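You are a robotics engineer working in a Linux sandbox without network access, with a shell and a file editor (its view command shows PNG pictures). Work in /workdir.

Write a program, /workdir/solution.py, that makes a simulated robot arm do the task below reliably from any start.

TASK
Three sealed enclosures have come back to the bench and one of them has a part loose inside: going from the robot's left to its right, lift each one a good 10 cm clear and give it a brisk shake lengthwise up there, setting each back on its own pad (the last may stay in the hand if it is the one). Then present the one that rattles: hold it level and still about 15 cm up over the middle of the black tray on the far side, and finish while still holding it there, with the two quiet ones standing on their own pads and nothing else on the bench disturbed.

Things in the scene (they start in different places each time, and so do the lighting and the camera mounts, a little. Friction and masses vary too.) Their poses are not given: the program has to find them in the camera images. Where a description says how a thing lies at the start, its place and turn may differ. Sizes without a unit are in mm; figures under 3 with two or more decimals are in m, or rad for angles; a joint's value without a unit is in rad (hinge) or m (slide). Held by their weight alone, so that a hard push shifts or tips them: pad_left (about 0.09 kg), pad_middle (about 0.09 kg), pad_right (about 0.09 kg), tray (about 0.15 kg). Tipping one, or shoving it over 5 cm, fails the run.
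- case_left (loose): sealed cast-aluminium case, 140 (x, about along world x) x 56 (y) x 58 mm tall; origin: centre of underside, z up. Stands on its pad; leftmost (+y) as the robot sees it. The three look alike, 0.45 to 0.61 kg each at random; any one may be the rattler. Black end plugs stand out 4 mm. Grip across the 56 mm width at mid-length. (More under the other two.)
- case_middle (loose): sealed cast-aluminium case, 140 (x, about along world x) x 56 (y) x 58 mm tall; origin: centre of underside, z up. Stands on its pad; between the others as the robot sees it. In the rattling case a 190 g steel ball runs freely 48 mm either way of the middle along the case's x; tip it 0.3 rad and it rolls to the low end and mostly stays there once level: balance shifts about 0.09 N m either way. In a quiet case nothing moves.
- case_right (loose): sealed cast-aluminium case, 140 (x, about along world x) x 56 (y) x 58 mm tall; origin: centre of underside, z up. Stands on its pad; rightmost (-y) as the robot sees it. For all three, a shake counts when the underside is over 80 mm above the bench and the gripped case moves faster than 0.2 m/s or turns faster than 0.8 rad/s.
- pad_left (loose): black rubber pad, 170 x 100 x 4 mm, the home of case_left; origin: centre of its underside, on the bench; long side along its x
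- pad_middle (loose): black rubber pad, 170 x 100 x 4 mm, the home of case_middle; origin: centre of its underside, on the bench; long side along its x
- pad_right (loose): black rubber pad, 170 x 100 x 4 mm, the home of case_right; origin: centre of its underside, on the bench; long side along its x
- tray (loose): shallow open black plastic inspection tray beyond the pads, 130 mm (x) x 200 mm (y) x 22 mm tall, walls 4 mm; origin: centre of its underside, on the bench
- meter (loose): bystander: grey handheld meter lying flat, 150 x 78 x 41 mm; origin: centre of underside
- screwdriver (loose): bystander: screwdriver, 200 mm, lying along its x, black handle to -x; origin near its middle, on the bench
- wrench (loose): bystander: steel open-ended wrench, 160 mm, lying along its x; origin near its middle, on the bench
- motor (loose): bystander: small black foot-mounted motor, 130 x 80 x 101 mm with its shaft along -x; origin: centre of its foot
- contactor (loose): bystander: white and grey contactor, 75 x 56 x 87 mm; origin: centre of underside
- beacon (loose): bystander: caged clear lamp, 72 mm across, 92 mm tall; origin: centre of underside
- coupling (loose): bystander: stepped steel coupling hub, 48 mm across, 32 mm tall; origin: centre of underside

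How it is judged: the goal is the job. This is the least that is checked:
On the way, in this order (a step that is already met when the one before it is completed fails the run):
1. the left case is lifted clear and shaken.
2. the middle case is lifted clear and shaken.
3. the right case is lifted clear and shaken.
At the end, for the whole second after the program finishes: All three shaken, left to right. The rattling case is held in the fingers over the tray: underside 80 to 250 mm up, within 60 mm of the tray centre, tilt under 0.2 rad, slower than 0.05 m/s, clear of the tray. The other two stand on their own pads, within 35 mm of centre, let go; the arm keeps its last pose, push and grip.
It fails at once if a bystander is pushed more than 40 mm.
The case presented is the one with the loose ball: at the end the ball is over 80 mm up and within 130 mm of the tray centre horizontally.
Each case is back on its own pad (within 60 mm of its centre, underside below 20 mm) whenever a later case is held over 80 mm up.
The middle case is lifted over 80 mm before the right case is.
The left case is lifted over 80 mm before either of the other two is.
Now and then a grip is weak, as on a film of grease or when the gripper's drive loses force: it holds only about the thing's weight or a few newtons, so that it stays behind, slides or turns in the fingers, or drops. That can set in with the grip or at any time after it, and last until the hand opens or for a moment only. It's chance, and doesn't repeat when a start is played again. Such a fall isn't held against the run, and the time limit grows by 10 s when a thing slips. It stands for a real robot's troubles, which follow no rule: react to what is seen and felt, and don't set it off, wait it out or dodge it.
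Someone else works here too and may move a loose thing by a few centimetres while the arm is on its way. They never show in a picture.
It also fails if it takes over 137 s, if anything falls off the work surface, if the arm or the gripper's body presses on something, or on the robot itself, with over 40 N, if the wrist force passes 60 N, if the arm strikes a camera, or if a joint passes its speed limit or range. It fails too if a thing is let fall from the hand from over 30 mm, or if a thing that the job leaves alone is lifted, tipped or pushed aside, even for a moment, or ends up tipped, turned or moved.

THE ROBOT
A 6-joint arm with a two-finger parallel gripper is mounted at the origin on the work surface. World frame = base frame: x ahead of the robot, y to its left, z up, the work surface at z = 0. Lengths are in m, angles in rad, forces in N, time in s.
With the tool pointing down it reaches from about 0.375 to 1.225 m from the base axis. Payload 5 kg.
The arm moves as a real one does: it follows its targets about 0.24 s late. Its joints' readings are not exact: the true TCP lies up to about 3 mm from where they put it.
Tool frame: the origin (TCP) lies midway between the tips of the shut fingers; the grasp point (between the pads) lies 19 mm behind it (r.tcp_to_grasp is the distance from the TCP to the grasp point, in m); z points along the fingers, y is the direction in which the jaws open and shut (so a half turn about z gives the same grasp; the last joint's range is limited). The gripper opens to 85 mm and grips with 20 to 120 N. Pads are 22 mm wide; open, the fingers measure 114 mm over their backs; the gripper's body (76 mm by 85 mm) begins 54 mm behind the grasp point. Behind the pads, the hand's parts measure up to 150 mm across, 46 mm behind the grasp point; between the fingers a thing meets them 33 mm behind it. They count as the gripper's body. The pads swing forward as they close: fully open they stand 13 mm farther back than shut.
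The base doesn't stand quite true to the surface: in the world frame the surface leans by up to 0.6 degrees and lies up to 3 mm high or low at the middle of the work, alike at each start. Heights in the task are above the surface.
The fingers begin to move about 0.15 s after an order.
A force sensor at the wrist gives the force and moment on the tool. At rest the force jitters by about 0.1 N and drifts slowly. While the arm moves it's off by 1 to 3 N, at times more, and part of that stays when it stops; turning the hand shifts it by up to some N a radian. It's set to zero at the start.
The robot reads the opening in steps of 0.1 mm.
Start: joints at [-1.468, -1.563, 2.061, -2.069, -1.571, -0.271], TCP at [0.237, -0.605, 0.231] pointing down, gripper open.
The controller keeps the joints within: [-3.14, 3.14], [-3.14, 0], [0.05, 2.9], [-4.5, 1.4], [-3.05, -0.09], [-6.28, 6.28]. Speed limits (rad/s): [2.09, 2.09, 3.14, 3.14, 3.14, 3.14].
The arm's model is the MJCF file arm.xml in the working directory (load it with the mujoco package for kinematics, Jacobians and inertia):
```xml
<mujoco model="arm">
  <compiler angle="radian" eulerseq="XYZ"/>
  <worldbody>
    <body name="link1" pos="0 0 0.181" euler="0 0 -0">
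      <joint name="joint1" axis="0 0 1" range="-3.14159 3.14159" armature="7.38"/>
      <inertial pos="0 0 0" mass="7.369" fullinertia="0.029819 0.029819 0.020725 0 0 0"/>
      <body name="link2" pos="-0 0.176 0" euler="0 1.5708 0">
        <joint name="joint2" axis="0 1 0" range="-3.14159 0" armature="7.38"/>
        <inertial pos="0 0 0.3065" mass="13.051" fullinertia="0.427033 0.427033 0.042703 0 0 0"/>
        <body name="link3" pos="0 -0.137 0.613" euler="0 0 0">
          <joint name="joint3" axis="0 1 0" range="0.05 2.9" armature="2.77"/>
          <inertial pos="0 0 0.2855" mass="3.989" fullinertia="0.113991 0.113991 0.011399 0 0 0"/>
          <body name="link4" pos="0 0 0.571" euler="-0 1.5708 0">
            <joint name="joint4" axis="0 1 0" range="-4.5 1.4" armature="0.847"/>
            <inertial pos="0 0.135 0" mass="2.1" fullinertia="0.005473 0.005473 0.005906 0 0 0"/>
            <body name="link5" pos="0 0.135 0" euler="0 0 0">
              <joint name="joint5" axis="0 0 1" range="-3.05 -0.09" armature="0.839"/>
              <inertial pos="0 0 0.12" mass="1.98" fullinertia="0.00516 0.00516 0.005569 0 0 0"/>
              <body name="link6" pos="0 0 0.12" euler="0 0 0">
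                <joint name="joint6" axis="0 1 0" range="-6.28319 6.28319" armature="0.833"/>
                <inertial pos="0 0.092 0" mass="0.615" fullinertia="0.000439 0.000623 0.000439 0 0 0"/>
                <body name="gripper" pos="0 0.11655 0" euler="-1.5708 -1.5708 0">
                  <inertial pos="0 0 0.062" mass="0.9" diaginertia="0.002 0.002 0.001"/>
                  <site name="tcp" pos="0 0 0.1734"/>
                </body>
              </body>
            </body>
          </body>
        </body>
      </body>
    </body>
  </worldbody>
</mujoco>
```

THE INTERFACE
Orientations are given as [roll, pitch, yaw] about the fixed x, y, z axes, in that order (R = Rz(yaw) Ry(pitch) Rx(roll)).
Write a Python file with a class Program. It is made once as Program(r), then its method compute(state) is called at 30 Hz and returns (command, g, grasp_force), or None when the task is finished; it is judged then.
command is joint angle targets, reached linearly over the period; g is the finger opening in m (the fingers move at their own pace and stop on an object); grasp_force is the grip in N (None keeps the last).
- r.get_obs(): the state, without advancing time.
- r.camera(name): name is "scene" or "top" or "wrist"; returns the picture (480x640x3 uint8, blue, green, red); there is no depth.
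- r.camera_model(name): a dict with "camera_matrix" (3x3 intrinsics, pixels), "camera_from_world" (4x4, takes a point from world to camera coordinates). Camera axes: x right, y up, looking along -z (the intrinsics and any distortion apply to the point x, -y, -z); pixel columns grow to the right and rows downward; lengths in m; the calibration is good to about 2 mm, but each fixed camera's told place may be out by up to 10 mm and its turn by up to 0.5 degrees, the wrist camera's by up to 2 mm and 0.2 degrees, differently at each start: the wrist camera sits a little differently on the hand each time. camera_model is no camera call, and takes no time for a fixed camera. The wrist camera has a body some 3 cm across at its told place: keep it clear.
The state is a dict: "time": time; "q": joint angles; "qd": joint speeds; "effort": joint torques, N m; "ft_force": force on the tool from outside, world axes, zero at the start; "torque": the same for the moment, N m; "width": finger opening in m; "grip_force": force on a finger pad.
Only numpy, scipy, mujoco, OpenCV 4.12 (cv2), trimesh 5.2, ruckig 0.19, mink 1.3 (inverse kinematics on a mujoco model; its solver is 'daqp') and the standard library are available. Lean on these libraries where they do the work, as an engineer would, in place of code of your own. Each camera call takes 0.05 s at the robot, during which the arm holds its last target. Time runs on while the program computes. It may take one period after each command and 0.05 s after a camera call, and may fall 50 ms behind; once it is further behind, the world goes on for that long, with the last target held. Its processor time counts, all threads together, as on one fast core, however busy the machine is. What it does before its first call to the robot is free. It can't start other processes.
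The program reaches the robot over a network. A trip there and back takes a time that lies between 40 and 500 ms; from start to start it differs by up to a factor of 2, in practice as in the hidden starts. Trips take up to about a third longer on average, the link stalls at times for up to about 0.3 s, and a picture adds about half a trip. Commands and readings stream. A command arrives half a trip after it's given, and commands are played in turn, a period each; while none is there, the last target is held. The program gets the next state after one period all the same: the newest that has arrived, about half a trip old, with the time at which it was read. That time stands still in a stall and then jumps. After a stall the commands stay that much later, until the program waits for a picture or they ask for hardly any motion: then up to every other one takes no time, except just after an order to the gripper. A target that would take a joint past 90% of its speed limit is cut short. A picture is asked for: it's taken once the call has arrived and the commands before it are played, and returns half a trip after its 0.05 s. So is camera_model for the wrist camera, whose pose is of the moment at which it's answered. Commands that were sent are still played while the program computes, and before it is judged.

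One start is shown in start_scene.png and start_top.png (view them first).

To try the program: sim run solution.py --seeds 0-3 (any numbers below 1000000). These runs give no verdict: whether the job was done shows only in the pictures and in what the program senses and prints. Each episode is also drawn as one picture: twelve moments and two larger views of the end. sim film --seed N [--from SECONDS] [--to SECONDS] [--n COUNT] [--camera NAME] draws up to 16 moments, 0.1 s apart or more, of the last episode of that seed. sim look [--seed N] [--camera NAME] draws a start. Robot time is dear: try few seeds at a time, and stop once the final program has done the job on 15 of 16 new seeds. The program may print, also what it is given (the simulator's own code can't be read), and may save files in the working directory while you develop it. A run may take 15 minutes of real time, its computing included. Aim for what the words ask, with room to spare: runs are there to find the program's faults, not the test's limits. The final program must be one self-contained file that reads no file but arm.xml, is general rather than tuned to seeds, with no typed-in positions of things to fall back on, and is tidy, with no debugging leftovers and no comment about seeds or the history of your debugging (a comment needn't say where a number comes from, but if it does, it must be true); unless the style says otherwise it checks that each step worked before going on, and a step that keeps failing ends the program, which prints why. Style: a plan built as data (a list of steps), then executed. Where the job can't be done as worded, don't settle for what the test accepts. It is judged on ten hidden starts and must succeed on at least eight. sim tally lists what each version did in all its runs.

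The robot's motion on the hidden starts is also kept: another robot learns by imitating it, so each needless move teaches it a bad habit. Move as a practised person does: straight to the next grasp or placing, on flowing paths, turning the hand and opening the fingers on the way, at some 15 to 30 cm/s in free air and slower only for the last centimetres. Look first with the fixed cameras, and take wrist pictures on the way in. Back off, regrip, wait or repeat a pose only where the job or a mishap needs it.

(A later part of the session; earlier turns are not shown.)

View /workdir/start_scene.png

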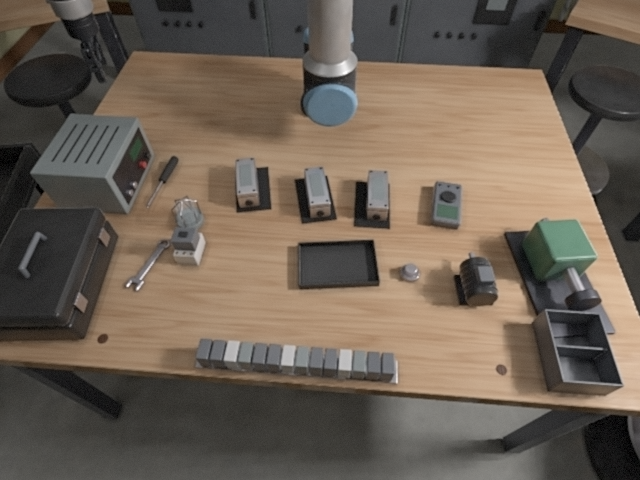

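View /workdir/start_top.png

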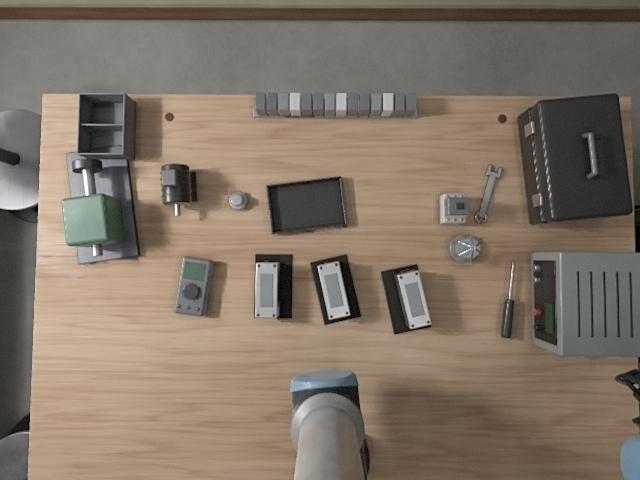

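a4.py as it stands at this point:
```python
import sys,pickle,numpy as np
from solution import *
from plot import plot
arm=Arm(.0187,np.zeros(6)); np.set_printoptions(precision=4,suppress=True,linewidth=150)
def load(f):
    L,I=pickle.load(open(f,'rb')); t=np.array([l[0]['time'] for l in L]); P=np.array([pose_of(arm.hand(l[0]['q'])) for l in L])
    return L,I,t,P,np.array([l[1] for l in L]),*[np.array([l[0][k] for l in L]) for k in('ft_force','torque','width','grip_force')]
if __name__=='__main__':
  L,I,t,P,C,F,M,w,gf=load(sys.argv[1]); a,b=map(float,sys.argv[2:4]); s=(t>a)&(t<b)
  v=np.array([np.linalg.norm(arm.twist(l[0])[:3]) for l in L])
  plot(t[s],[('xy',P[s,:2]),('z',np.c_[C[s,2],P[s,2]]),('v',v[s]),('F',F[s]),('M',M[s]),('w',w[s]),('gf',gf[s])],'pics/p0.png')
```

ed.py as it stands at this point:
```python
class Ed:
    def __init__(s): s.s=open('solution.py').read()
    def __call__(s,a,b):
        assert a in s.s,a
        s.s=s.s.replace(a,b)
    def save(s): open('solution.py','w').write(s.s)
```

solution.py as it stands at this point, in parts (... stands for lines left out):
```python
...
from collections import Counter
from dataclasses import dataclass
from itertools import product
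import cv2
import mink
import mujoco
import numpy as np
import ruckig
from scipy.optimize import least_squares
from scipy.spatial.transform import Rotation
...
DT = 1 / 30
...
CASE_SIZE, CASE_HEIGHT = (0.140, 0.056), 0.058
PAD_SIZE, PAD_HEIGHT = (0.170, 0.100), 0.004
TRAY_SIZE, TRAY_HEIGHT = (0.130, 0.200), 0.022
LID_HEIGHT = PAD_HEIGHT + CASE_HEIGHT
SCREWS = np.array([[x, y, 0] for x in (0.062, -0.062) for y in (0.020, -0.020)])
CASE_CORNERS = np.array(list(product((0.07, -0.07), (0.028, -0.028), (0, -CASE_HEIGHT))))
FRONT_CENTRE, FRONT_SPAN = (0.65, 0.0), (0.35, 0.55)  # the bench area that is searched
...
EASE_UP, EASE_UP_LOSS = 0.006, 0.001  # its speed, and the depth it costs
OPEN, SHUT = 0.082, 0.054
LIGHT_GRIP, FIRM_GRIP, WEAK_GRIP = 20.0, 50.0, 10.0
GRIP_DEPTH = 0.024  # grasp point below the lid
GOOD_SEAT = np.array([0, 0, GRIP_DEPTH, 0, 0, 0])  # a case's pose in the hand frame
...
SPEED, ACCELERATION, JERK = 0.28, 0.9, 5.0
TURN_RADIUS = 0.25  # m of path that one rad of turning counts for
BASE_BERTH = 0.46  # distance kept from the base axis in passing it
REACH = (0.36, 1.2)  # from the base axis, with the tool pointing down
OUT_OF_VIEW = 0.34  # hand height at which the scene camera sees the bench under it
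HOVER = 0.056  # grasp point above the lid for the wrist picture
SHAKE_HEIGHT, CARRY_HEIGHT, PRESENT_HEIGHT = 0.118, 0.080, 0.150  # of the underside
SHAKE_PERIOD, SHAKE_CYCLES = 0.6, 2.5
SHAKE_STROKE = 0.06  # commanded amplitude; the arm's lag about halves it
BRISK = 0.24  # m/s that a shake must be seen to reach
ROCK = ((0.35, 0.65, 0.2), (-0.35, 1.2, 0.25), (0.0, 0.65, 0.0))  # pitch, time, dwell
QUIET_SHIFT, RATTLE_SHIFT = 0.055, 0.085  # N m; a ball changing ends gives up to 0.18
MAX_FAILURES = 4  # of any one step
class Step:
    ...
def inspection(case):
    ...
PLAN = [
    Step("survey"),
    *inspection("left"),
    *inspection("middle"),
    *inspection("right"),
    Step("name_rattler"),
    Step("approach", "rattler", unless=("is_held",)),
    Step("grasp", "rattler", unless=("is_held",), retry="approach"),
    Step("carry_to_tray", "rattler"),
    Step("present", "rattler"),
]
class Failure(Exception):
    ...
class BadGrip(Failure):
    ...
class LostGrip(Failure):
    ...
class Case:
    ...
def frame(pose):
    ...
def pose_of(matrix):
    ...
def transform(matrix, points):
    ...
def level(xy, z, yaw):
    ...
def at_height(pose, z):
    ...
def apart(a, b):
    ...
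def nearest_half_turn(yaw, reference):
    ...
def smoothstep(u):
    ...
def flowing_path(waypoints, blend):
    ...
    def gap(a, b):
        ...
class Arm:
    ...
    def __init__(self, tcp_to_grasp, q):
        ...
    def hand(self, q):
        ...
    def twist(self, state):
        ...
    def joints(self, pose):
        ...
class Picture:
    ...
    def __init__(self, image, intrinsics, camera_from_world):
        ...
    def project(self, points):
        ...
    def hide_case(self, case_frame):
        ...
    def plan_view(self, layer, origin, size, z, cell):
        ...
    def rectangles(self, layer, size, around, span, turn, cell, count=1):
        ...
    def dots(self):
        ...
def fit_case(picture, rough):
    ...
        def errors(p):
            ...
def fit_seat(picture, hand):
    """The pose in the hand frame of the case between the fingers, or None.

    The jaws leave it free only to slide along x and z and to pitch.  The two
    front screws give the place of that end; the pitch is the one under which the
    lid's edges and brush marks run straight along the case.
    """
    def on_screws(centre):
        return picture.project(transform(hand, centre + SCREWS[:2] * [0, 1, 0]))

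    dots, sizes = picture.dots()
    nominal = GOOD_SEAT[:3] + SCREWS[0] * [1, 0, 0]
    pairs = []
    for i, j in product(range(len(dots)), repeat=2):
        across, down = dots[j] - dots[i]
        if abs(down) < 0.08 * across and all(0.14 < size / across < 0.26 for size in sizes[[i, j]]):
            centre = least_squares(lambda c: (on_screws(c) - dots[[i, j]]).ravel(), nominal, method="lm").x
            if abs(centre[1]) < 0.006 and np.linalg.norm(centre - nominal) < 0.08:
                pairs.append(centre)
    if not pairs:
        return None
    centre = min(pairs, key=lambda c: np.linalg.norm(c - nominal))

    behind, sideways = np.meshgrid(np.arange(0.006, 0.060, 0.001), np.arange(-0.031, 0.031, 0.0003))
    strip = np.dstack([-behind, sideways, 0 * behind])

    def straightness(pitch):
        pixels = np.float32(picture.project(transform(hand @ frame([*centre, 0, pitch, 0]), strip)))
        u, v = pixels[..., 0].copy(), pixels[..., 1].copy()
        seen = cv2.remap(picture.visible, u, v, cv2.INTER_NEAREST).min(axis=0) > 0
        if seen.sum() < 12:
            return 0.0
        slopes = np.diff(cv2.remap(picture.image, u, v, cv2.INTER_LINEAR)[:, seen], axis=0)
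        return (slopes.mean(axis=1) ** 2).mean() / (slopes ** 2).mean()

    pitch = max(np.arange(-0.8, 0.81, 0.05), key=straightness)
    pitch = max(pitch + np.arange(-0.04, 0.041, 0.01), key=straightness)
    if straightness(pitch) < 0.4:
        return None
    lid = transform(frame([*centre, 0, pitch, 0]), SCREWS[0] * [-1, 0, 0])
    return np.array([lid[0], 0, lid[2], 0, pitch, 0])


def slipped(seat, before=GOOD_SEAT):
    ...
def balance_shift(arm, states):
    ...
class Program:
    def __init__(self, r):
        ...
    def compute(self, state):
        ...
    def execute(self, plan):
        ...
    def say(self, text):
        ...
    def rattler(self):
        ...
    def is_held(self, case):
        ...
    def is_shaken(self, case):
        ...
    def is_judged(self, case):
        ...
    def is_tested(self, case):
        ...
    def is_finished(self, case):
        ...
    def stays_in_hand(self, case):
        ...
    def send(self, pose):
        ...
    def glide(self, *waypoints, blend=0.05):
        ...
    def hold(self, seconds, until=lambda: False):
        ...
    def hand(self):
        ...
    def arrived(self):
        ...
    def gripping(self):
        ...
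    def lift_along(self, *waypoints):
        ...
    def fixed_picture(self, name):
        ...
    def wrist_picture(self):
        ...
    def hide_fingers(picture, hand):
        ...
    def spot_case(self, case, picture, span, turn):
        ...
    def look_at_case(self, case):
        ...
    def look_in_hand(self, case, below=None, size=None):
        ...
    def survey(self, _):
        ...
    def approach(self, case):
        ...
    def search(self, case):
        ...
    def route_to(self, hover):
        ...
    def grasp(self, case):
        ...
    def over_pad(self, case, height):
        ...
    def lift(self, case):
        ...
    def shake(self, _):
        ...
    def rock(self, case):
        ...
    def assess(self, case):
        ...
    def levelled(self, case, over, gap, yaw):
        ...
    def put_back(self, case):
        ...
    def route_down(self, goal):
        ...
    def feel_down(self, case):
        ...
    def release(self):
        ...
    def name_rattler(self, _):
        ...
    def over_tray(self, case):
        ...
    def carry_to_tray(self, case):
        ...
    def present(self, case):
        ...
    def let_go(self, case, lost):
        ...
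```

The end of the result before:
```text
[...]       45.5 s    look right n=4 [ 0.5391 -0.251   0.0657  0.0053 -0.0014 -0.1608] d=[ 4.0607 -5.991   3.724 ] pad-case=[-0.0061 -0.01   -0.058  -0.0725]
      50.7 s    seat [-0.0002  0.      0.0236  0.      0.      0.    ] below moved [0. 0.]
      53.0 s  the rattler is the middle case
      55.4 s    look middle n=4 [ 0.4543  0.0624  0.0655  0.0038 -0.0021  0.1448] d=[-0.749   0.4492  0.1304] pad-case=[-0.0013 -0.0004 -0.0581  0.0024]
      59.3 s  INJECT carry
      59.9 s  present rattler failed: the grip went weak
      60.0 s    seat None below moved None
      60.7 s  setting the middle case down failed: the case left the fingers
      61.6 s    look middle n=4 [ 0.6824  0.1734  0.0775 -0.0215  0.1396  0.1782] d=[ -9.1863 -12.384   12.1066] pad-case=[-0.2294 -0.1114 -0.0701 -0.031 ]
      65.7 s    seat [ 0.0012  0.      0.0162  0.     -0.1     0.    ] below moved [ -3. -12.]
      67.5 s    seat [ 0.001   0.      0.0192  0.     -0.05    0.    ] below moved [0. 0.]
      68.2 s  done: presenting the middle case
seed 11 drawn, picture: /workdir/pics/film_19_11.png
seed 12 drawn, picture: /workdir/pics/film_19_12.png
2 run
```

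```bash
cd /workdir; cat > a5.py <<'E'
from a4 import *
import glob
res=[];ims=[]
for f in sorted(glob.glob('data/r*.pkl')):
    L,I=pickle.load(open(f,'rb'))
    for t,im,K,T,h in I:
        p=Picture(im,K,T); p.image=np.float32(im); Program.hide_fingers(p,h); s=fit_seat(p,h)
        if s is not None and h[2,3]>.13:
            sc=transform(frame(s),SCREWS[0]); res.append(s[4])
            if abs(s[4])>.025: print(f,t,s[4],sc); ims.append(im[60:400,100:420])
print(len(res),np.std(res),np.mean(res))
cv2.imwrite('pics/m.png',cv2.resize(np.hstack(ims[-5:]),None,fx=1.2,fy=1.2))
E
python a5.py
```

View /workdir/pics/m.png

```text
data/r6313949286.pkl 47.425 -0.09999999999999942 [0.0602 0.02   0.0245]
data/r6313949286.pkl 49.3 -0.08999999999999941 [0.0602 0.02   0.0245]
data/r6380680426.pkl 41.85 0.030000000000000714 [0.062 0.02  0.023]
data/r6683965454.pkl 59.65 -0.5799999999999998 [ 0.0598  0.02   -0.0372]
data/r6684015818.pkl 65.675 -0.09999999999999942 [0.0629 0.02   0.0224]
data/r6684015818.pkl 67.5417 -0.04999999999999937 [0.0629 0.02   0.0223]
56 0.07932672684434133 -0.019642857142856487
```

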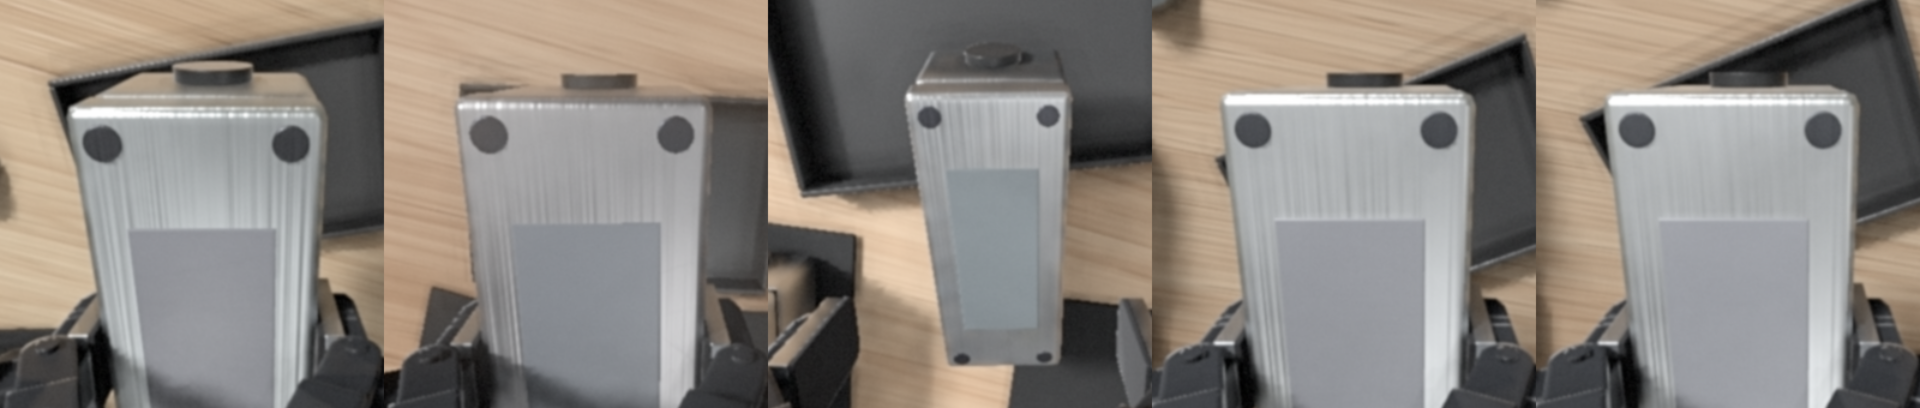

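```bash
cd /workdir; cat > a6.py <<'E'
from a4 import *
import glob
def variants(p,hand,centre):
    gx=cv2.Sobel(p.image,cv2.CV_32F,1,0,ksize=3)
    mag=np.linalg.norm(gx,axis=2); 
    lay={'signed':gx,'abs':mag[...,None],'sqrtabs':np.sqrt(mag)[...,None],'ssqrt':gx/np.sqrt(mag+4)[...,None]}
    lay['both']=np.dstack([lay['ssqrt'],lay['sqrtabs']])
    top=p.project(transform(hand,centre))[1]; w=np.linalg.norm(np.diff(p.project(transform(hand,centre+SCREWS[:2]*[0,1,0])),axis=0))
    rows=np.arange(top+.14*w,p.visible[:,0].sum()+10,2); ys=np.arange(-.0295,.0296,.00025); b=np.linspace(0,.125,20)
    ps=np.arange(-.7,.71,.01); out={k:[] for k in lay}
    for a in ps:
        Fm=hand@frame([*centre,0,a,0]); r=p.project(transform(Fm,np.c_[-b,0*b,0*b]))[:,1]
        B,Y=np.meshgrid(np.interp(rows,r,b),ys); px=np.float32(p.project(transform(Fm,np.dstack([-B,Y,0*B]))))
        for k,v in lay.items():
            s=cv2.remap(np.float32(v),px[...,0].copy(),px[...,1].copy(),cv2.INTER_LINEAR).reshape(*B.shape,-1)
            out[k].append(s.mean(1).var(0).sum()/s.var((0,1)).sum())
    return [ps[np.argmax(v)] for v in out.values()],[np.max(v) for v in out.values()]
R=[];Q=[]
for f in sorted(glob.glob('data/r*.pkl')):
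    L,I=pickle.load(open(f,'rb'))
    for t,im,K,T,h in I:
        p=Picture(im,K,T); p.image=np.float32(im); Program.hide_fingers(p,h); s=fit_seat(p,h)
        if s is not None and h[2,3]>.13:
            sc=transform(frame(s),SCREWS[0]*[1,0,0]); 
            d,_=p.dots(); e=p.project(transform(h,sc+SCREWS[:2]*[0,1,0])); d=d[np.linalg.norm(e[:,None]-d,axis=2).argmin(1)]
            sc=least_squares(lambda c:(p.project(transform(h,c+SCREWS[:2]*[0,1,0]))-d).ravel(),sc).x
            v,q=variants(p,h,sc); R.append(v);Q.append(q)
            if max(np.abs(v))>.035 or abs(s[4])>.035: print(f,t,round(s[4],2),np.round(v,2),np.round(q,2))
R=np.array(R); print(np.median(R,0),np.percentile(abs(R),85,axis=0),np.min(Q,0))
E
python a6.py
```

```text
data/r6313949286.pkl 47.425 -0.1 [-0.11 -0.12 -0.11 -0.1  -0.1 ] [0.7  0.75 0.74 0.7  0.71]
data/r6313949286.pkl 49.3 -0.09 [-0.1  -0.11 -0.11 -0.1  -0.1 ] [0.74 0.78 0.77 0.73 0.74]
data/r6683965454.pkl 59.65 -0.58 [-0.5  -0.33 -0.32 -0.47 -0.43] [0.46 0.74 0.74 0.49 0.53]
data/r6684015818.pkl 65.675 -0.1 [-0.09  0.    0.   -0.01  0.  ] [0.65 0.71 0.68 0.65 0.66]
data/r6684015818.pkl 67.5417 -0.05 [-0.07  0.    0.   -0.02 -0.01] [0.59 0.79 0.77 0.59 0.65]
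[-0.01 -0.01  0.    0.    0.  ] [0.02 0.02 0.01 0.02 0.01] [0.4595 0.6702 0.5708 0.4897 0.5258]
```

```bash
cd /workdir; python - <<'E'
from ed import Ed
rep=Ed(); s=rep.s
a=s.index("    behind, sideways = np.meshgrid"); b=s.index("    pitch = max(np.arange(-0.8")
rep.s=s[:a]+'''    edges = np.sqrt(np.linalg.norm(cv2.Sobel(picture.image, cv2.CV_32F, 1, 0), axis=2))
    screws = on_screws(centre)
    rows = np.arange(screws[0, 1] + 0.14 * np.ptp(screws[:, 0]), picture.visible[:, 0].sum() + 10, 2)
    if len(rows) < 12:
        return None
    spine = np.linspace([0, 0, 0], [-0.125, 0, 0], 20)

    def straightness(pitch):
        lid = hand @ frame([*centre, 0, pitch, 0])
        along = np.interp(rows, picture.project(transform(lid, spine))[:, 1], spine[:, 0])
        x, y = np.meshgrid(along, np.linspace(-0.0295, 0.0295, 236))
        pixels = np.float32(picture.project(transform(lid, np.dstack([x, y, 0 * x]))))
        strip = cv2.remap(edges, pixels, None, cv2.INTER_LINEAR)
        return strip.mean(axis=1).var() / (strip.var() + 1e-9)

'''+s[b:]
rep("np.arange(-0.8, 0.81, 0.05)","np.arange(-0.7, 0.71, 0.05)")
rep("straightness(pitch) < 0.4","straightness(pitch) < 0.3")
rep("    lid = transform(frame([*centre, 0, pitch, 0]), SCREWS[0] * [-1, 0, 0])\n    return np.array([lid[0], 0, lid[2], 0, pitch, 0])","    x, _, z = transform(frame([*centre, 0, pitch, 0]), SCREWS[0] * [-1, 0, 0])\n    return np.array([x, 0, z, 0, pitch, 0])")
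rep.save()
E
python a5.py; sed -n '/^class Program/,$p' solution.py
```

```text
data/r6313949286.pkl 47.425 -0.10999999999999942 [0.0602 0.02   0.0245]
data/r6313949286.pkl 49.3 -0.10999999999999942 [0.0602 0.02   0.0245]
data/r6370026302.pkl 59.775 -0.029999999999999367 [0.0615 0.02   0.0225]
data/r6683965454.pkl 59.65 -0.3199999999999996 [ 0.0598  0.02   -0.0372]
56 0.04673218038646895 -0.012678571428570765
class Program:
    def __init__(self, r):
        self.r = r
        self.state = r.get_obs()
        self.arm = Arm(r.tcp_to_grasp, self.state["q"])
        hand = self.arm.hand(self.state["q"])
        wrist = r.camera_model("wrist")
        self.wrist_intrinsics = wrist["camera_matrix"]
        self.wrist_from_hand = wrist["camera_from_world"] @ hand

        self.target = pose_of(hand)
        self.opening, self.grip = OPEN, LIGHT_GRIP
        self.cases, self.tray, self.held = {}, None, None
        self.letting_go = False
        self.trace = []  # the states since the present test of a case began
        self.commands = self.execute(PLAN)

    def compute(self, state):
        self.state = state
        if not self.trace or state["time"] > self.trace[-1]["time"] + 0.005:
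            self.trace.append(state)
        return next(self.commands, None)

    # ---- running the plan

    def execute(self, plan):
        failures, index = Counter(), 0
        while index < len(plan):
            step = plan[index]
            case = self.rattler() if step.case == "rattler" else self.cases.get(step.case)
            try:
                if not any(getattr(self, fact)(case) for fact in step.unless):
                    yield from getattr(self, step.action)(case)
                index += 1
            except Failure as failure:
                failures[step] += 1
                self.say(f"{step.action} {step.case} failed: {failure}")
                retry = step.retry or step.action
                if isinstance(failure, (BadGrip, LostGrip)):
                    yield from self.let_go(case, lost=isinstance(failure, LostGrip))
                    retry = "approach"
                if failures[step] >= MAX_FAILURES:
                    self.say(f"giving up: {step.action} {step.case} keeps failing ({failure})")
                    return
                index = max(i for i in range(index + 1) if plan[i].action == retry)
        self.say(f"done: presenting the {self.held.name} case")

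    def say(self, text):
        print(f"{self.state['time']:6.1f} s  {text}")

    def rattler(self):
        return next((case for case in self.cases.values() if case.rattles), None)

    def is_held(self, case):
        return case is self.held

    def is_shaken(self, case):
        return case.shaken

    def is_judged(self, case):
        return case.rattles is not None or self.rattler() is not None

    def is_tested(self, case):
        return case.shaken and self.is_judged(case)

    def is_finished(self, case):
        return case.home and self.is_tested(case)

    def stays_in_hand(self, case):
        return case.rattles and all(other.shaken for other in self.cases.values())

    # ---- moving

    def send(self, pose):
        """Command one period, then check on whatever is held."""
        self.target = np.array(pose)
        yield self.arm.joints(pose), self.opening, self.grip
        if self.held:
            if self.state["width"] < SHUT + 0.0005 and self.state["grip_force"] < 1:
                raise LostGrip("the case left the fingers")
            if self.state["grip_force"] < WEAK_GRIP and not self.letting_go:
                raise BadGrip("the grip went weak")

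    def glide(self, *waypoints, blend=0.05):
        for pose in flowing_path([self.target, *waypoints], blend):
            yield from self.send(pose)

    def hold(self, seconds, until=lambda: False):
        """Keep the pose for a time or until a condition is met; says whether it was."""
        for _ in range(round(seconds / DT)):
            if until():
                return True
            yield from self.send(self.target)
        return until()

    def hand(self):
        return pose_of(self.arm.hand(self.state["q"]))

    def arrived(self):
        error = self.hand() - self.target
        return np.linalg.norm(error[:3]) < 0.003 and np.linalg.norm(error[3:5]) < 0.03

    def gripping(self):
        return self.state["grip_force"] > WEAK_GRIP and self.state["width"] < CASE_SIZE[1] + 0.004

    def lift_along(self, *waypoints):
        """Glide off with the case, tightening the grip once it is in the air."""
        clear = self.target[2] + 0.035
        for command in self.glide(*waypoints, blend=0.06):
            yield command
            if self.target[2] > clear:
                self.grip = FIRM_GRIP

    # ---- looking

    def fixed_picture(self, name):
        model = self.r.camera_model(name)
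        return Picture(self.r.camera(name), model["camera_matrix"], model["camera_from_world"])

    def wrist_picture(self):
        """A wrist picture, and the hand frame it was taken from."""
        image = self.r.camera("wrist")
        hand = self.arm.hand(self.r.get_obs()["q"])
        return Picture(image, self.wrist_intrinsics, self.wrist_from_hand @ np.linalg.inv(hand)), hand

    @staticmethod
    def hide_fingers(picture, hand):
        tips = picture.project(transform(hand, np.array([0.012, 0, -0.016])))
        picture.visible[int(tips[1]):] = 0

    def spot_case(self, case, picture, span, turn):
        """The rough pose of the lid near the case's last pose that is no other case's."""
        around = level(case.pose, case.pad[2] + CASE_HEIGHT, case.pose[5])
        others = [other.pose for other in self.cases.values() if other is not case]
        for pose, quality in picture.rectangles(picture.grey, CASE_SIZE, around, span, turn, 0.004, 3):
            if quality > 0.5 and all(apart(pose, other) > 0.045 for other in others):
                return pose
        return None

    def look_at_case(self, case):
        """Update a standing case, and its pad, from the wrist; returns the number of screws seen."""
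        picture, hand = self.wrist_picture()
        span, turn = (0.12, np.pi / 2) if case.astray else (0.07, 0.6)
        rough = self.spot_case(case, picture, span, turn)
        if rough is None:
            return 0
        case.pose, screws = fit_case(picture, rough)
        if screws < 2:
            case.pose = rough
            return screws

        picture.hide_case(frame(case.pose))
        self.hide_fingers(picture, hand)
        pad, quality = picture.rectangles(picture.black, PAD_SIZE, case.pad, 0.065, 0.5, 0.002)[0]
        if quality > 0.7:
            case.pad = pad
        if not case.pad_seen and screws > 2:
            offset = transform(np.linalg.inv(frame(case.pad)), case.pose[:3])
            on_pad = (abs(offset[:2]) < np.array(PAD_SIZE) / 2 - 0.005).all()
            case.pad[2] = case.pose[2] - CASE_HEIGHT + (0 if on_pad else PAD_HEIGHT)
            case.pad_seen = True
        case.astray = False
        case.home = apart(case.pose, case.pad) < 0.02 and np.linalg.norm(case.pose[3:5]) < 0.05
        return screws

    def look_in_hand(self, case, below=None, size=None):
        """Update the held case's seat; returns the up-to-date pose of the pad or tray `below`."""
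        picture, hand = self.wrist_picture()
        self.hide_fingers(picture, hand)
        case.seat = fit_seat(picture, hand)
        if case.seat is None or below is None:
            return below
        picture.hide_case(hand @ frame(case.seat))
        pose, quality = picture.rectangles(picture.black, size, below, 0.06, 0.4, 0.003)[0]
        return pose if quality > 0.8 and apart(pose, below) > 0.012 else below

    # ---- the steps

    def survey(self, _):
        """Find the three cases and the tray with the top camera."""
        picture = self.fixed_picture("top")
        lids = picture.rectangles(picture.grey, CASE_SIZE, level(FRONT_CENTRE, LID_HEIGHT, 0),
                                  FRONT_SPAN, 1.1, 0.005, count=3)
        if min(quality for _, quality in lids) < 0.62:
            raise Failure("three cases are not to be seen")
        tray, quality = picture.rectangles(picture.black, TRAY_SIZE, level(FRONT_CENTRE, TRAY_HEIGHT / 2, 0),
                                           FRONT_SPAN, np.pi / 2, 0.006)[0]
        if quality < 0.62:
            raise Failure("the tray is not to be seen")
        self.tray = at_height(tray, TRAY_HEIGHT)
        poses = sorted((pose for pose, _ in lids), key=lambda pose: -pose[1])
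        self.cases = {name: Case(name, pose, at_height(pose, PAD_HEIGHT))
                      for name, pose in zip(("left", "middle", "right"), poses)}
        yield from ()

    def approach(self, case):
        """Bring the open hand over the case and get its exact pose."""
        for _ in range(3):
            hover = level(case.pose, case.pose[2] + HOVER + (0.05 if case.astray else 0),
                          nearest_half_turn(case.pose[5], 0))
            waypoints, blend = self.route_to(hover)
            yield from self.glide(*waypoints, blend=blend)
            yield from self.hold(0.4, until=self.arrived)
            screws = self.look_at_case(case)
            if screws > 2 and apart(case.pose, hover) < 0.045 and abs(case.pose[5] - hover[5]) < 0.7:
                return
            if screws == 0:
                break
        yield from self.search(case)
        raise Failure("the case is not to be seen standing lid up within reach")

    def search(self, case):
        """Lift the hand out of the way and look for a stray case with the scene camera."""
        case.astray = True
        yield from self.glide(at_height(self.target, OUT_OF_VIEW))
        yield from self.hold(0.3)
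        rough = self.spot_case(case, self.fixed_picture("scene"), 0.3, np.pi / 2)
        if rough is not None and REACH[0] < np.linalg.norm(rough[:2]) < REACH[1]:
            case.pose = rough

    def route_to(self, hover):
        """Waypoints and corner blend for the empty hand: up from round a case, or wide of the base."""
        start = self.target
        if start[2] < hover[2] - 0.02:
            arch = 0.015 if apart(start, hover) > 0.03 else 0
            return [at_height(start, hover[2] + arch), hover], 0.05
        middle = (start + hover) / 2
        radius = np.linalg.norm(middle[:2])
        if radius < BASE_BERTH and apart(start, hover) > 0.4:
            middle[:2] *= BASE_BERTH / radius
            middle[2] = max(start[2], hover[2])
            return [middle, hover], 0.4
        return [hover], 0.05

    def grasp(self, case):
        """Come down round the middle of the case and close lightly."""
        if np.linalg.norm(case.pose[3:5]) < 0.05:
            case.pose[3:5] = 0
        goal = pose_of(frame(case.pose) @ frame([0, 0, -GRIP_DEPTH - EASE_UP_LOSS, 0, 0, 0]))
        above = pose_of(frame(goal) @ frame([0, 0, GRIP_DEPTH + HOVER - 0.015, 0, 0, 0]))
        yield from self.glide(above, goal, blend=0.02)
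        yield from self.hold(0.2)
        self.opening, self.grip = SHUT, LIGHT_GRIP
        while self.target[2] < goal[2] + 0.004 and not self.gripping():
            yield from self.send(at_height(self.target, self.target[2] + EASE_UP * DT))
        if not (yield from self.hold(1.2, until=self.gripping)):
            yield from self.release()
            raise Failure("the fingers did not close firmly on the case")
        self.held, case.seat, case.home = case, GOOD_SEAT, False

    def over_pad(self, case, height):
        """The hand pose that has a well-seated case's underside this high over its pad."""
        return level(case.pad, case.pad[2] + height + CASE_HEIGHT - GRIP_DEPTH,
                     nearest_half_turn(case.pad[5], self.target[5]))

    def lift(self, case):
        goal = self.over_pad(case, CARRY_HEIGHT if self.is_tested(case) else SHAKE_HEIGHT)
        yield from self.lift_along(at_height(self.target, goal[2] - 0.03), goal)

    def shake(self, _):
        self.trace = []
        centre = self.target
        lengthwise = np.array([np.cos(centre[5]), np.sin(centre[5]), 0, 0, 0, 0])
        for cycles in np.linspace(0, SHAKE_CYCLES, round(SHAKE_CYCLES * SHAKE_PERIOD / DT) + 1)[1:]:
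            swell = smoothstep(2 * min(cycles, SHAKE_CYCLES - cycles))
            yield from self.send(centre + lengthwise * SHAKE_STROKE * swell * np.sin(2 * np.pi * cycles))

    def rock(self, case):
        """Tip nose down and nose up, so that a loose ball runs to each end in turn."""
        if case.shaken:
            self.trace = []
        for pitch, seconds, dwell in ROCK:
            start = self.target
            goal = np.r_[start[:4], pitch, start[5]]
            for u in np.linspace(0, 1, round(seconds / DT) + 1)[1:]:
                yield from self.send(start + (goal - start) * smoothstep(u))
            yield from self.hold(dwell)

    def assess(self, case):
        """See how the case sits, check that it was shaken briskly, and say whether it rattles."""
        if self.is_judged(case):
            yield from self.hold(0.3)
        else:
            yield from self.hold(1.5, until=lambda: abs(self.hand()[4]) < 0.08)
        case.pad = self.look_in_hand(case, case.pad, PAD_SIZE)
        if case.seat is None:
            raise BadGrip("the case hangs askew in the fingers")

        if not case.shaken:
            speed = max(abs(self.arm.twist(state)[0]) for state in self.trace)
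            if speed < BRISK:
                raise Failure(f"the shake reached only {speed:.2f} m/s")
            case.shaken = True
            self.say(f"{case.name} case shaken at {speed:.2f} m/s")
        if not self.is_judged(case):
            if slipped(case.seat):
                raise BadGrip("the case shifted in the fingers, which spoils the balance reading")
            shift = balance_shift(self.arm, self.trace)
            if shift is None or not (abs(shift) < QUIET_SHIFT or shift > RATTLE_SHIFT):
                raise Failure("the balance reading is unclear")
            case.rattles = bool(shift > RATTLE_SHIFT)
            self.say(f"{case.name} case {'rattles' if case.rattles else 'is quiet'}: "
                     f"its balance shifts {shift:.3f} N m")

    def levelled(self, case, over, gap, yaw):
        """The hand pose that levels the case as it is seated, its lowest corner `gap` above a point."""
        if slipped(case.seat):
            seat, pitch = case.seat, np.clip(-case.seat[4], -0.3, 0.3)
        else:
            seat, pitch = at_height(case.seat, min(case.seat[2], GRIP_DEPTH)), 0.0
        turned = frame([0, 0, 0, 0, pitch, yaw])
        corners = transform(turned @ frame(seat), CASE_CORNERS)
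        return np.r_[over[:2] - corners.mean(axis=0)[:2], over[2] + gap - corners[:, 2].min(), 0, pitch, yaw]

    def put_back(self, case):
        """Lower the case to the middle of its pad and let go.

        The arm is stiff and answers late, so it stops just short of pressing.
        """
        yaw = nearest_half_turn(case.pad[5], self.target[5])
        if case.seat is None:
            yield from self.feel_down(case)
        else:
            goal = self.levelled(case, case.pad, 0.006 if slipped(case.seat) else 0.0025, yaw)
            steady = self.r.get_obs()["grip_force"]
            for command in self.glide(*self.route_down(goal)):
                yield command
                if abs(self.state["grip_force"] - steady) > 2 and not self.letting_go:
                    raise BadGrip("the case stirred in the fingers")
            yield from self.hold(0.15)
        yield from self.release()
        case.pose = level(case.pad, case.pad[2] + CASE_HEIGHT, yaw)
        case.home = True

    def route_down(self, goal):
        """Waypoints for a held case: clear of the other cases until over the goal, then straight down."""
        start = self.target
        if apart(start, goal) < 0.04:
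            return [at_height(goal, max((start[2] + goal[2]) / 2, goal[2])), goal]
        height = max(start[2], goal[2] + SHAKE_HEIGHT)
        return [at_height(start, height), at_height(goal, height), goal]

    def feel_down(self, case):
        """Creep down with a case whose seat is unknown until the pad takes its weight."""
        yield from self.glide(*self.route_down(self.over_pad(case, 0.06)))
        yield from self.hold(1.5, until=self.arrived)
        hanging, floor = self.state["ft_force"][2], self.over_pad(case, 0.002)[2]
        while self.state["ft_force"][2] - hanging < 3 and self.target[2] > floor:
            yield from self.send(at_height(self.target, self.target[2] - 0.003 * DT))

    def release(self):
        self.opening, self.grip, self.letting_go = OPEN, LIGHT_GRIP, True
        opened = yield from self.hold(2.0, until=lambda: self.state["width"] > CASE_SIZE[1] + 0.003)
        self.letting_go = False
        if not opened:
            raise Failure("the fingers do not open")
        self.held = None

    def name_rattler(self, _):
        if self.rattler() is None:
            raise Failure("none of the cases rattles")
        self.say(f"the rattler is the {self.rattler().name} case")
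        yield from ()

    def over_tray(self, case):
        return self.levelled(case, at_height(self.tray, case.pad[2] - PAD_HEIGHT), PRESENT_HEIGHT, self.target[5])

    def carry_to_tray(self, case):
        goal = self.over_tray(case)
        if goal[2] - self.target[2] > 0.05:
            yield from self.lift_along(at_height(self.target, goal[2]), goal)
        else:
            yield from self.glide(goal)

    def present(self, case):
        """Check that the case is level and steady over the middle of the tray."""
        for look in range(3):
            yield from self.hold(0.5, until=self.arrived)
            before = case.seat
            self.tray = self.look_in_hand(case, self.tray, TRAY_SIZE)
            if case.seat is None or abs(case.seat[4]) > 0.35 or case.seat[2] < GRIP_DEPTH - 0.02:
                break
            goal = self.over_tray(case)
            if not slipped(case.seat, before) and apart(goal, self.target) < 0.02:
                yield from self.hold(0.1)
                return
            yield from self.glide(goal)
        raise BadGrip("the case is slipping in the fingers")

    # ---- mishaps

    def let_go(self, case, lost):
        """Get the hand open and empty after a bad grip, ready to approach the case again."""
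        try:
            if not lost:
                self.letting_go = True
                yield from self.hold(0.1)
                self.look_in_hand(case)
                yield from self.put_back(case)
        except Failure as failure:
            self.say(f"setting the {case.name} case down failed: {failure}")
            lost = True
        if lost:
            hand = self.hand()
            case.pose = level(hand, case.pad[2] + CASE_HEIGHT, hand[5])
            case.astray = True
        self.held, case.home, self.letting_go = None, False, False
        self.opening, self.grip = OPEN, LIGHT_GRIP
```

```bash
cd /workdir; python - <<'E'
from ed import Ed
rep=Ed()
rep('''        for _ in range(3):
            hover = level(case.pose, case.pose[2] + HOVER + (0.05 if case.astray else 0),
                          nearest_half_turn(case.pose[5], 0))
''','''        case.pose[5] = nearest_half_turn(case.pose[5], 0)
        for _ in range(3):
            hover = level(case.pose, case.pose[2] + HOVER + (0.05 if case.astray else 0), case.pose[5])
''')
rep("        if quality > 0.7:\n","        if quality > 0.7 and apart(pose_of(hand), case.pad) < 0.07:\n")
rep("for look in range(3)","for _ in range(3)")
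rep('''    def lift(self, case):
''','''    def lift(self, case):
        """Raise the case over the middle of its pad, where a fall does least harm."""
''')
rep('''    def shake(self, _):
''','''    def shake(self, _):
        """Swing the case briskly to and fro along its length."""
''')
rep('''        return self.levelled(case, at_height(self.tray, case.pad[2] - PAD_HEIGHT), PRESENT_HEIGHT, self.target[5])''','''        bench = at_height(self.tray, case.pad[2] - PAD_HEIGHT)
        return self.levelled(case, bench, PRESENT_HEIGHT, self.target[5])''')
rep('''        self.say(f"done: presenting the {self.held.name} case")''','''        self.say(f"done: presenting the {self.held.name} case, "
                 f"{1000 * apart(self.hand(), self.tray):.0f} mm from the middle of the tray")''')
rep.save()
E
sim run solution.py --seeds 100-107 | grep -v "printed"
```

```text
seed 100: ran (51.59 s, 0.86 s of it while the program computed)
  peaks (forces smoothed over 0.04 s; joint_speed as a share of its limit): {'wrist_N': 12.47, 'joint_speed': 0.38}
       9.0 s  shake left failed: the case left the fingers
      18.7 s  left case shaken at 0.32 m/s
      18.7 s  left case rattles: its balance shifts 0.153 N m
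      28.8 s  middle case shaken at 0.33 m/s
      38.7 s  right case shaken at 0.33 m/s
      41.2 s  the rattler is the left case
      49.8 s  done: presenting the left case, 15 mm from the middle of the tray
seed 101: ran (43.28 s, 0.66 s of it while the program computed)
  peaks (forces smoothed over 0.04 s; joint_speed as a share of its limit): {'wrist_N': 9.62, 'joint_speed': 0.39}
      13.3 s  left case shaken at 0.31 m/s
      13.3 s  left case is quiet: its balance shifts -0.024 N m
      26.1 s  middle case shaken at 0.30 m/s
      26.1 s  middle case is quiet: its balance shifts -0.021 N m
      38.5 s  right case shaken at 0.31 m/s
      38.5 s  right case rattles: its balance shifts 0.140 N m
      38.5 s  the rattler is the right case
      41.6 s  done: presenting the right case, 1 mm from the middle of the tray
seed 102: ran (43.96 s, 0.58 s of it while the program computed)
  peaks (forces smoothed over 0.04 s; joint_speed as a share of its limit): {'wrist_N': 8.79, 'joint_speed': 0.37}; upsets: ['tray was moved 26 mm at 16.5 s']
      13.1 s  left case shaken at 0.30 m/s
      13.1 s  left case is quiet: its balance shifts -0.013 N m
      25.3 s  middle case shaken at 0.32 m/s
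      25.3 s  middle case is quiet: its balance shifts -0.016 N m
      37.7 s  right case shaken at 0.31 m/s
      37.7 s  right case rattles: its balance shifts 0.139 N m
      37.7 s  the rattler is the right case
      42.3 s  done: presenting the right case, 0 mm from the middle of the tray
seed 103: ran (51.22 s, 0.83 s of it while the program computed)
  peaks (forces smoothed over 0.04 s; joint_speed as a share of its limit): {'wrist_N': 9.21, 'joint_speed': 0.41}; upsets: ['tray was moved 18 mm at 18.9 s']
      14.4 s  left case shaken at 0.30 m/s
      14.4 s  left case is quiet: its balance shifts -0.031 N m
      27.4 s  middle case shaken at 0.30 m/s
      27.4 s  middle case rattles: its balance shifts 0.140 N m
      37.1 s  right case shaken at 0.31 m/s
      39.8 s  the rattler is the middle case
      49.4 s  done: presenting the middle case, 0 mm from the middle of the tray
seed 104: ran (49.48 s, 0.7 s of it while the program computed)
  peaks (forces smoothed over 0.04 s; joint_speed as a share of its limit): {'wrist_N': 14.62, 'joint_speed': 0.38}
      14.0 s  left case shaken at 0.30 m/s
      14.0 s  left case is quiet: its balance shifts -0.022 N m
      27.1 s  middle case shaken at 0.30 m/s
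      27.1 s  middle case rattles: its balance shifts 0.149 N m
      37.1 s  right case shaken at 0.30 m/s
      39.8 s  the rattler is the middle case
      47.6 s  done: presenting the middle case, 0 mm from the middle of the tray
seed 105: ran (47.1 s, 0.68 s of it while the program computed)
  peaks (forces smoothed over 0.04 s; joint_speed as a share of its limit): {'wrist_N': 10.04, 'joint_speed': 0.37}; upsets: ['tray was moved 29 mm at 44.0 s']
      13.6 s  left case shaken at 0.32 m/s
      13.6 s  left case rattles: its balance shifts 0.146 N m
      23.8 s  middle case shaken at 0.29 m/s
      33.7 s  right case shaken at 0.29 m/s
      36.1 s  the rattler is the left case
      45.3 s  done: presenting the left case, 0 mm from the middle of the tray
seed 106: ran (42.19 s, 0.59 s of it while the program computed)
  peaks (forces smoothed over 0.04 s; joint_speed as a share of its limit): {'wrist_N': 13.92, 'joint_speed': 0.4}
      12.8 s  left case shaken at 0.33 m/s
      12.8 s  left case rattles: its balance shifts 0.155 N m
      21.9 s  middle case shaken at 0.30 m/s
      30.9 s  right case shaken at 0.29 m/s
      33.0 s  the rattler is the left case
      40.6 s  done: presenting the left case, 0 mm from the middle of the tray
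seed 107: ran (49.73 s, 0.76 s of it while the program computed)
  peaks (forces smoothed over 0.04 s; joint_speed as a share of its limit): {'wrist_N': 10.46, 'joint_speed': 0.4}
      14.0 s  left case shaken at 0.32 m/s
      14.0 s  left case is quiet: its balance shifts -0.023 N m
      26.9 s  middle case shaken at 0.32 m/s
      26.9 s  middle case rattles: its balance shifts 0.141 N m
      37.2 s  right case shaken at 0.28 m/s
      39.7 s  the rattler is the middle case
      48.0 s  done: presenting the middle case, 12 mm from the middle of the tray
seed 100 drawn, picture: /workdir/pics/film_27_100.png
seed 101 drawn, picture: /workdir/pics/film_27_101.png
seed 102 drawn, picture: /workdir/pics/film_27_102.png
seed 103 drawn, picture: /workdir/pics/film_27_103.png
seed 104 drawn, picture: /workdir/pics/film_27_104.png
seed 105 drawn, picture: /workdir/pics/film_27_105.png
seed 106 drawn, picture: /workdir/pics/film_27_106.png
seed 107 drawn, picture: /workdir/pics/film_27_107.png
8 run
```

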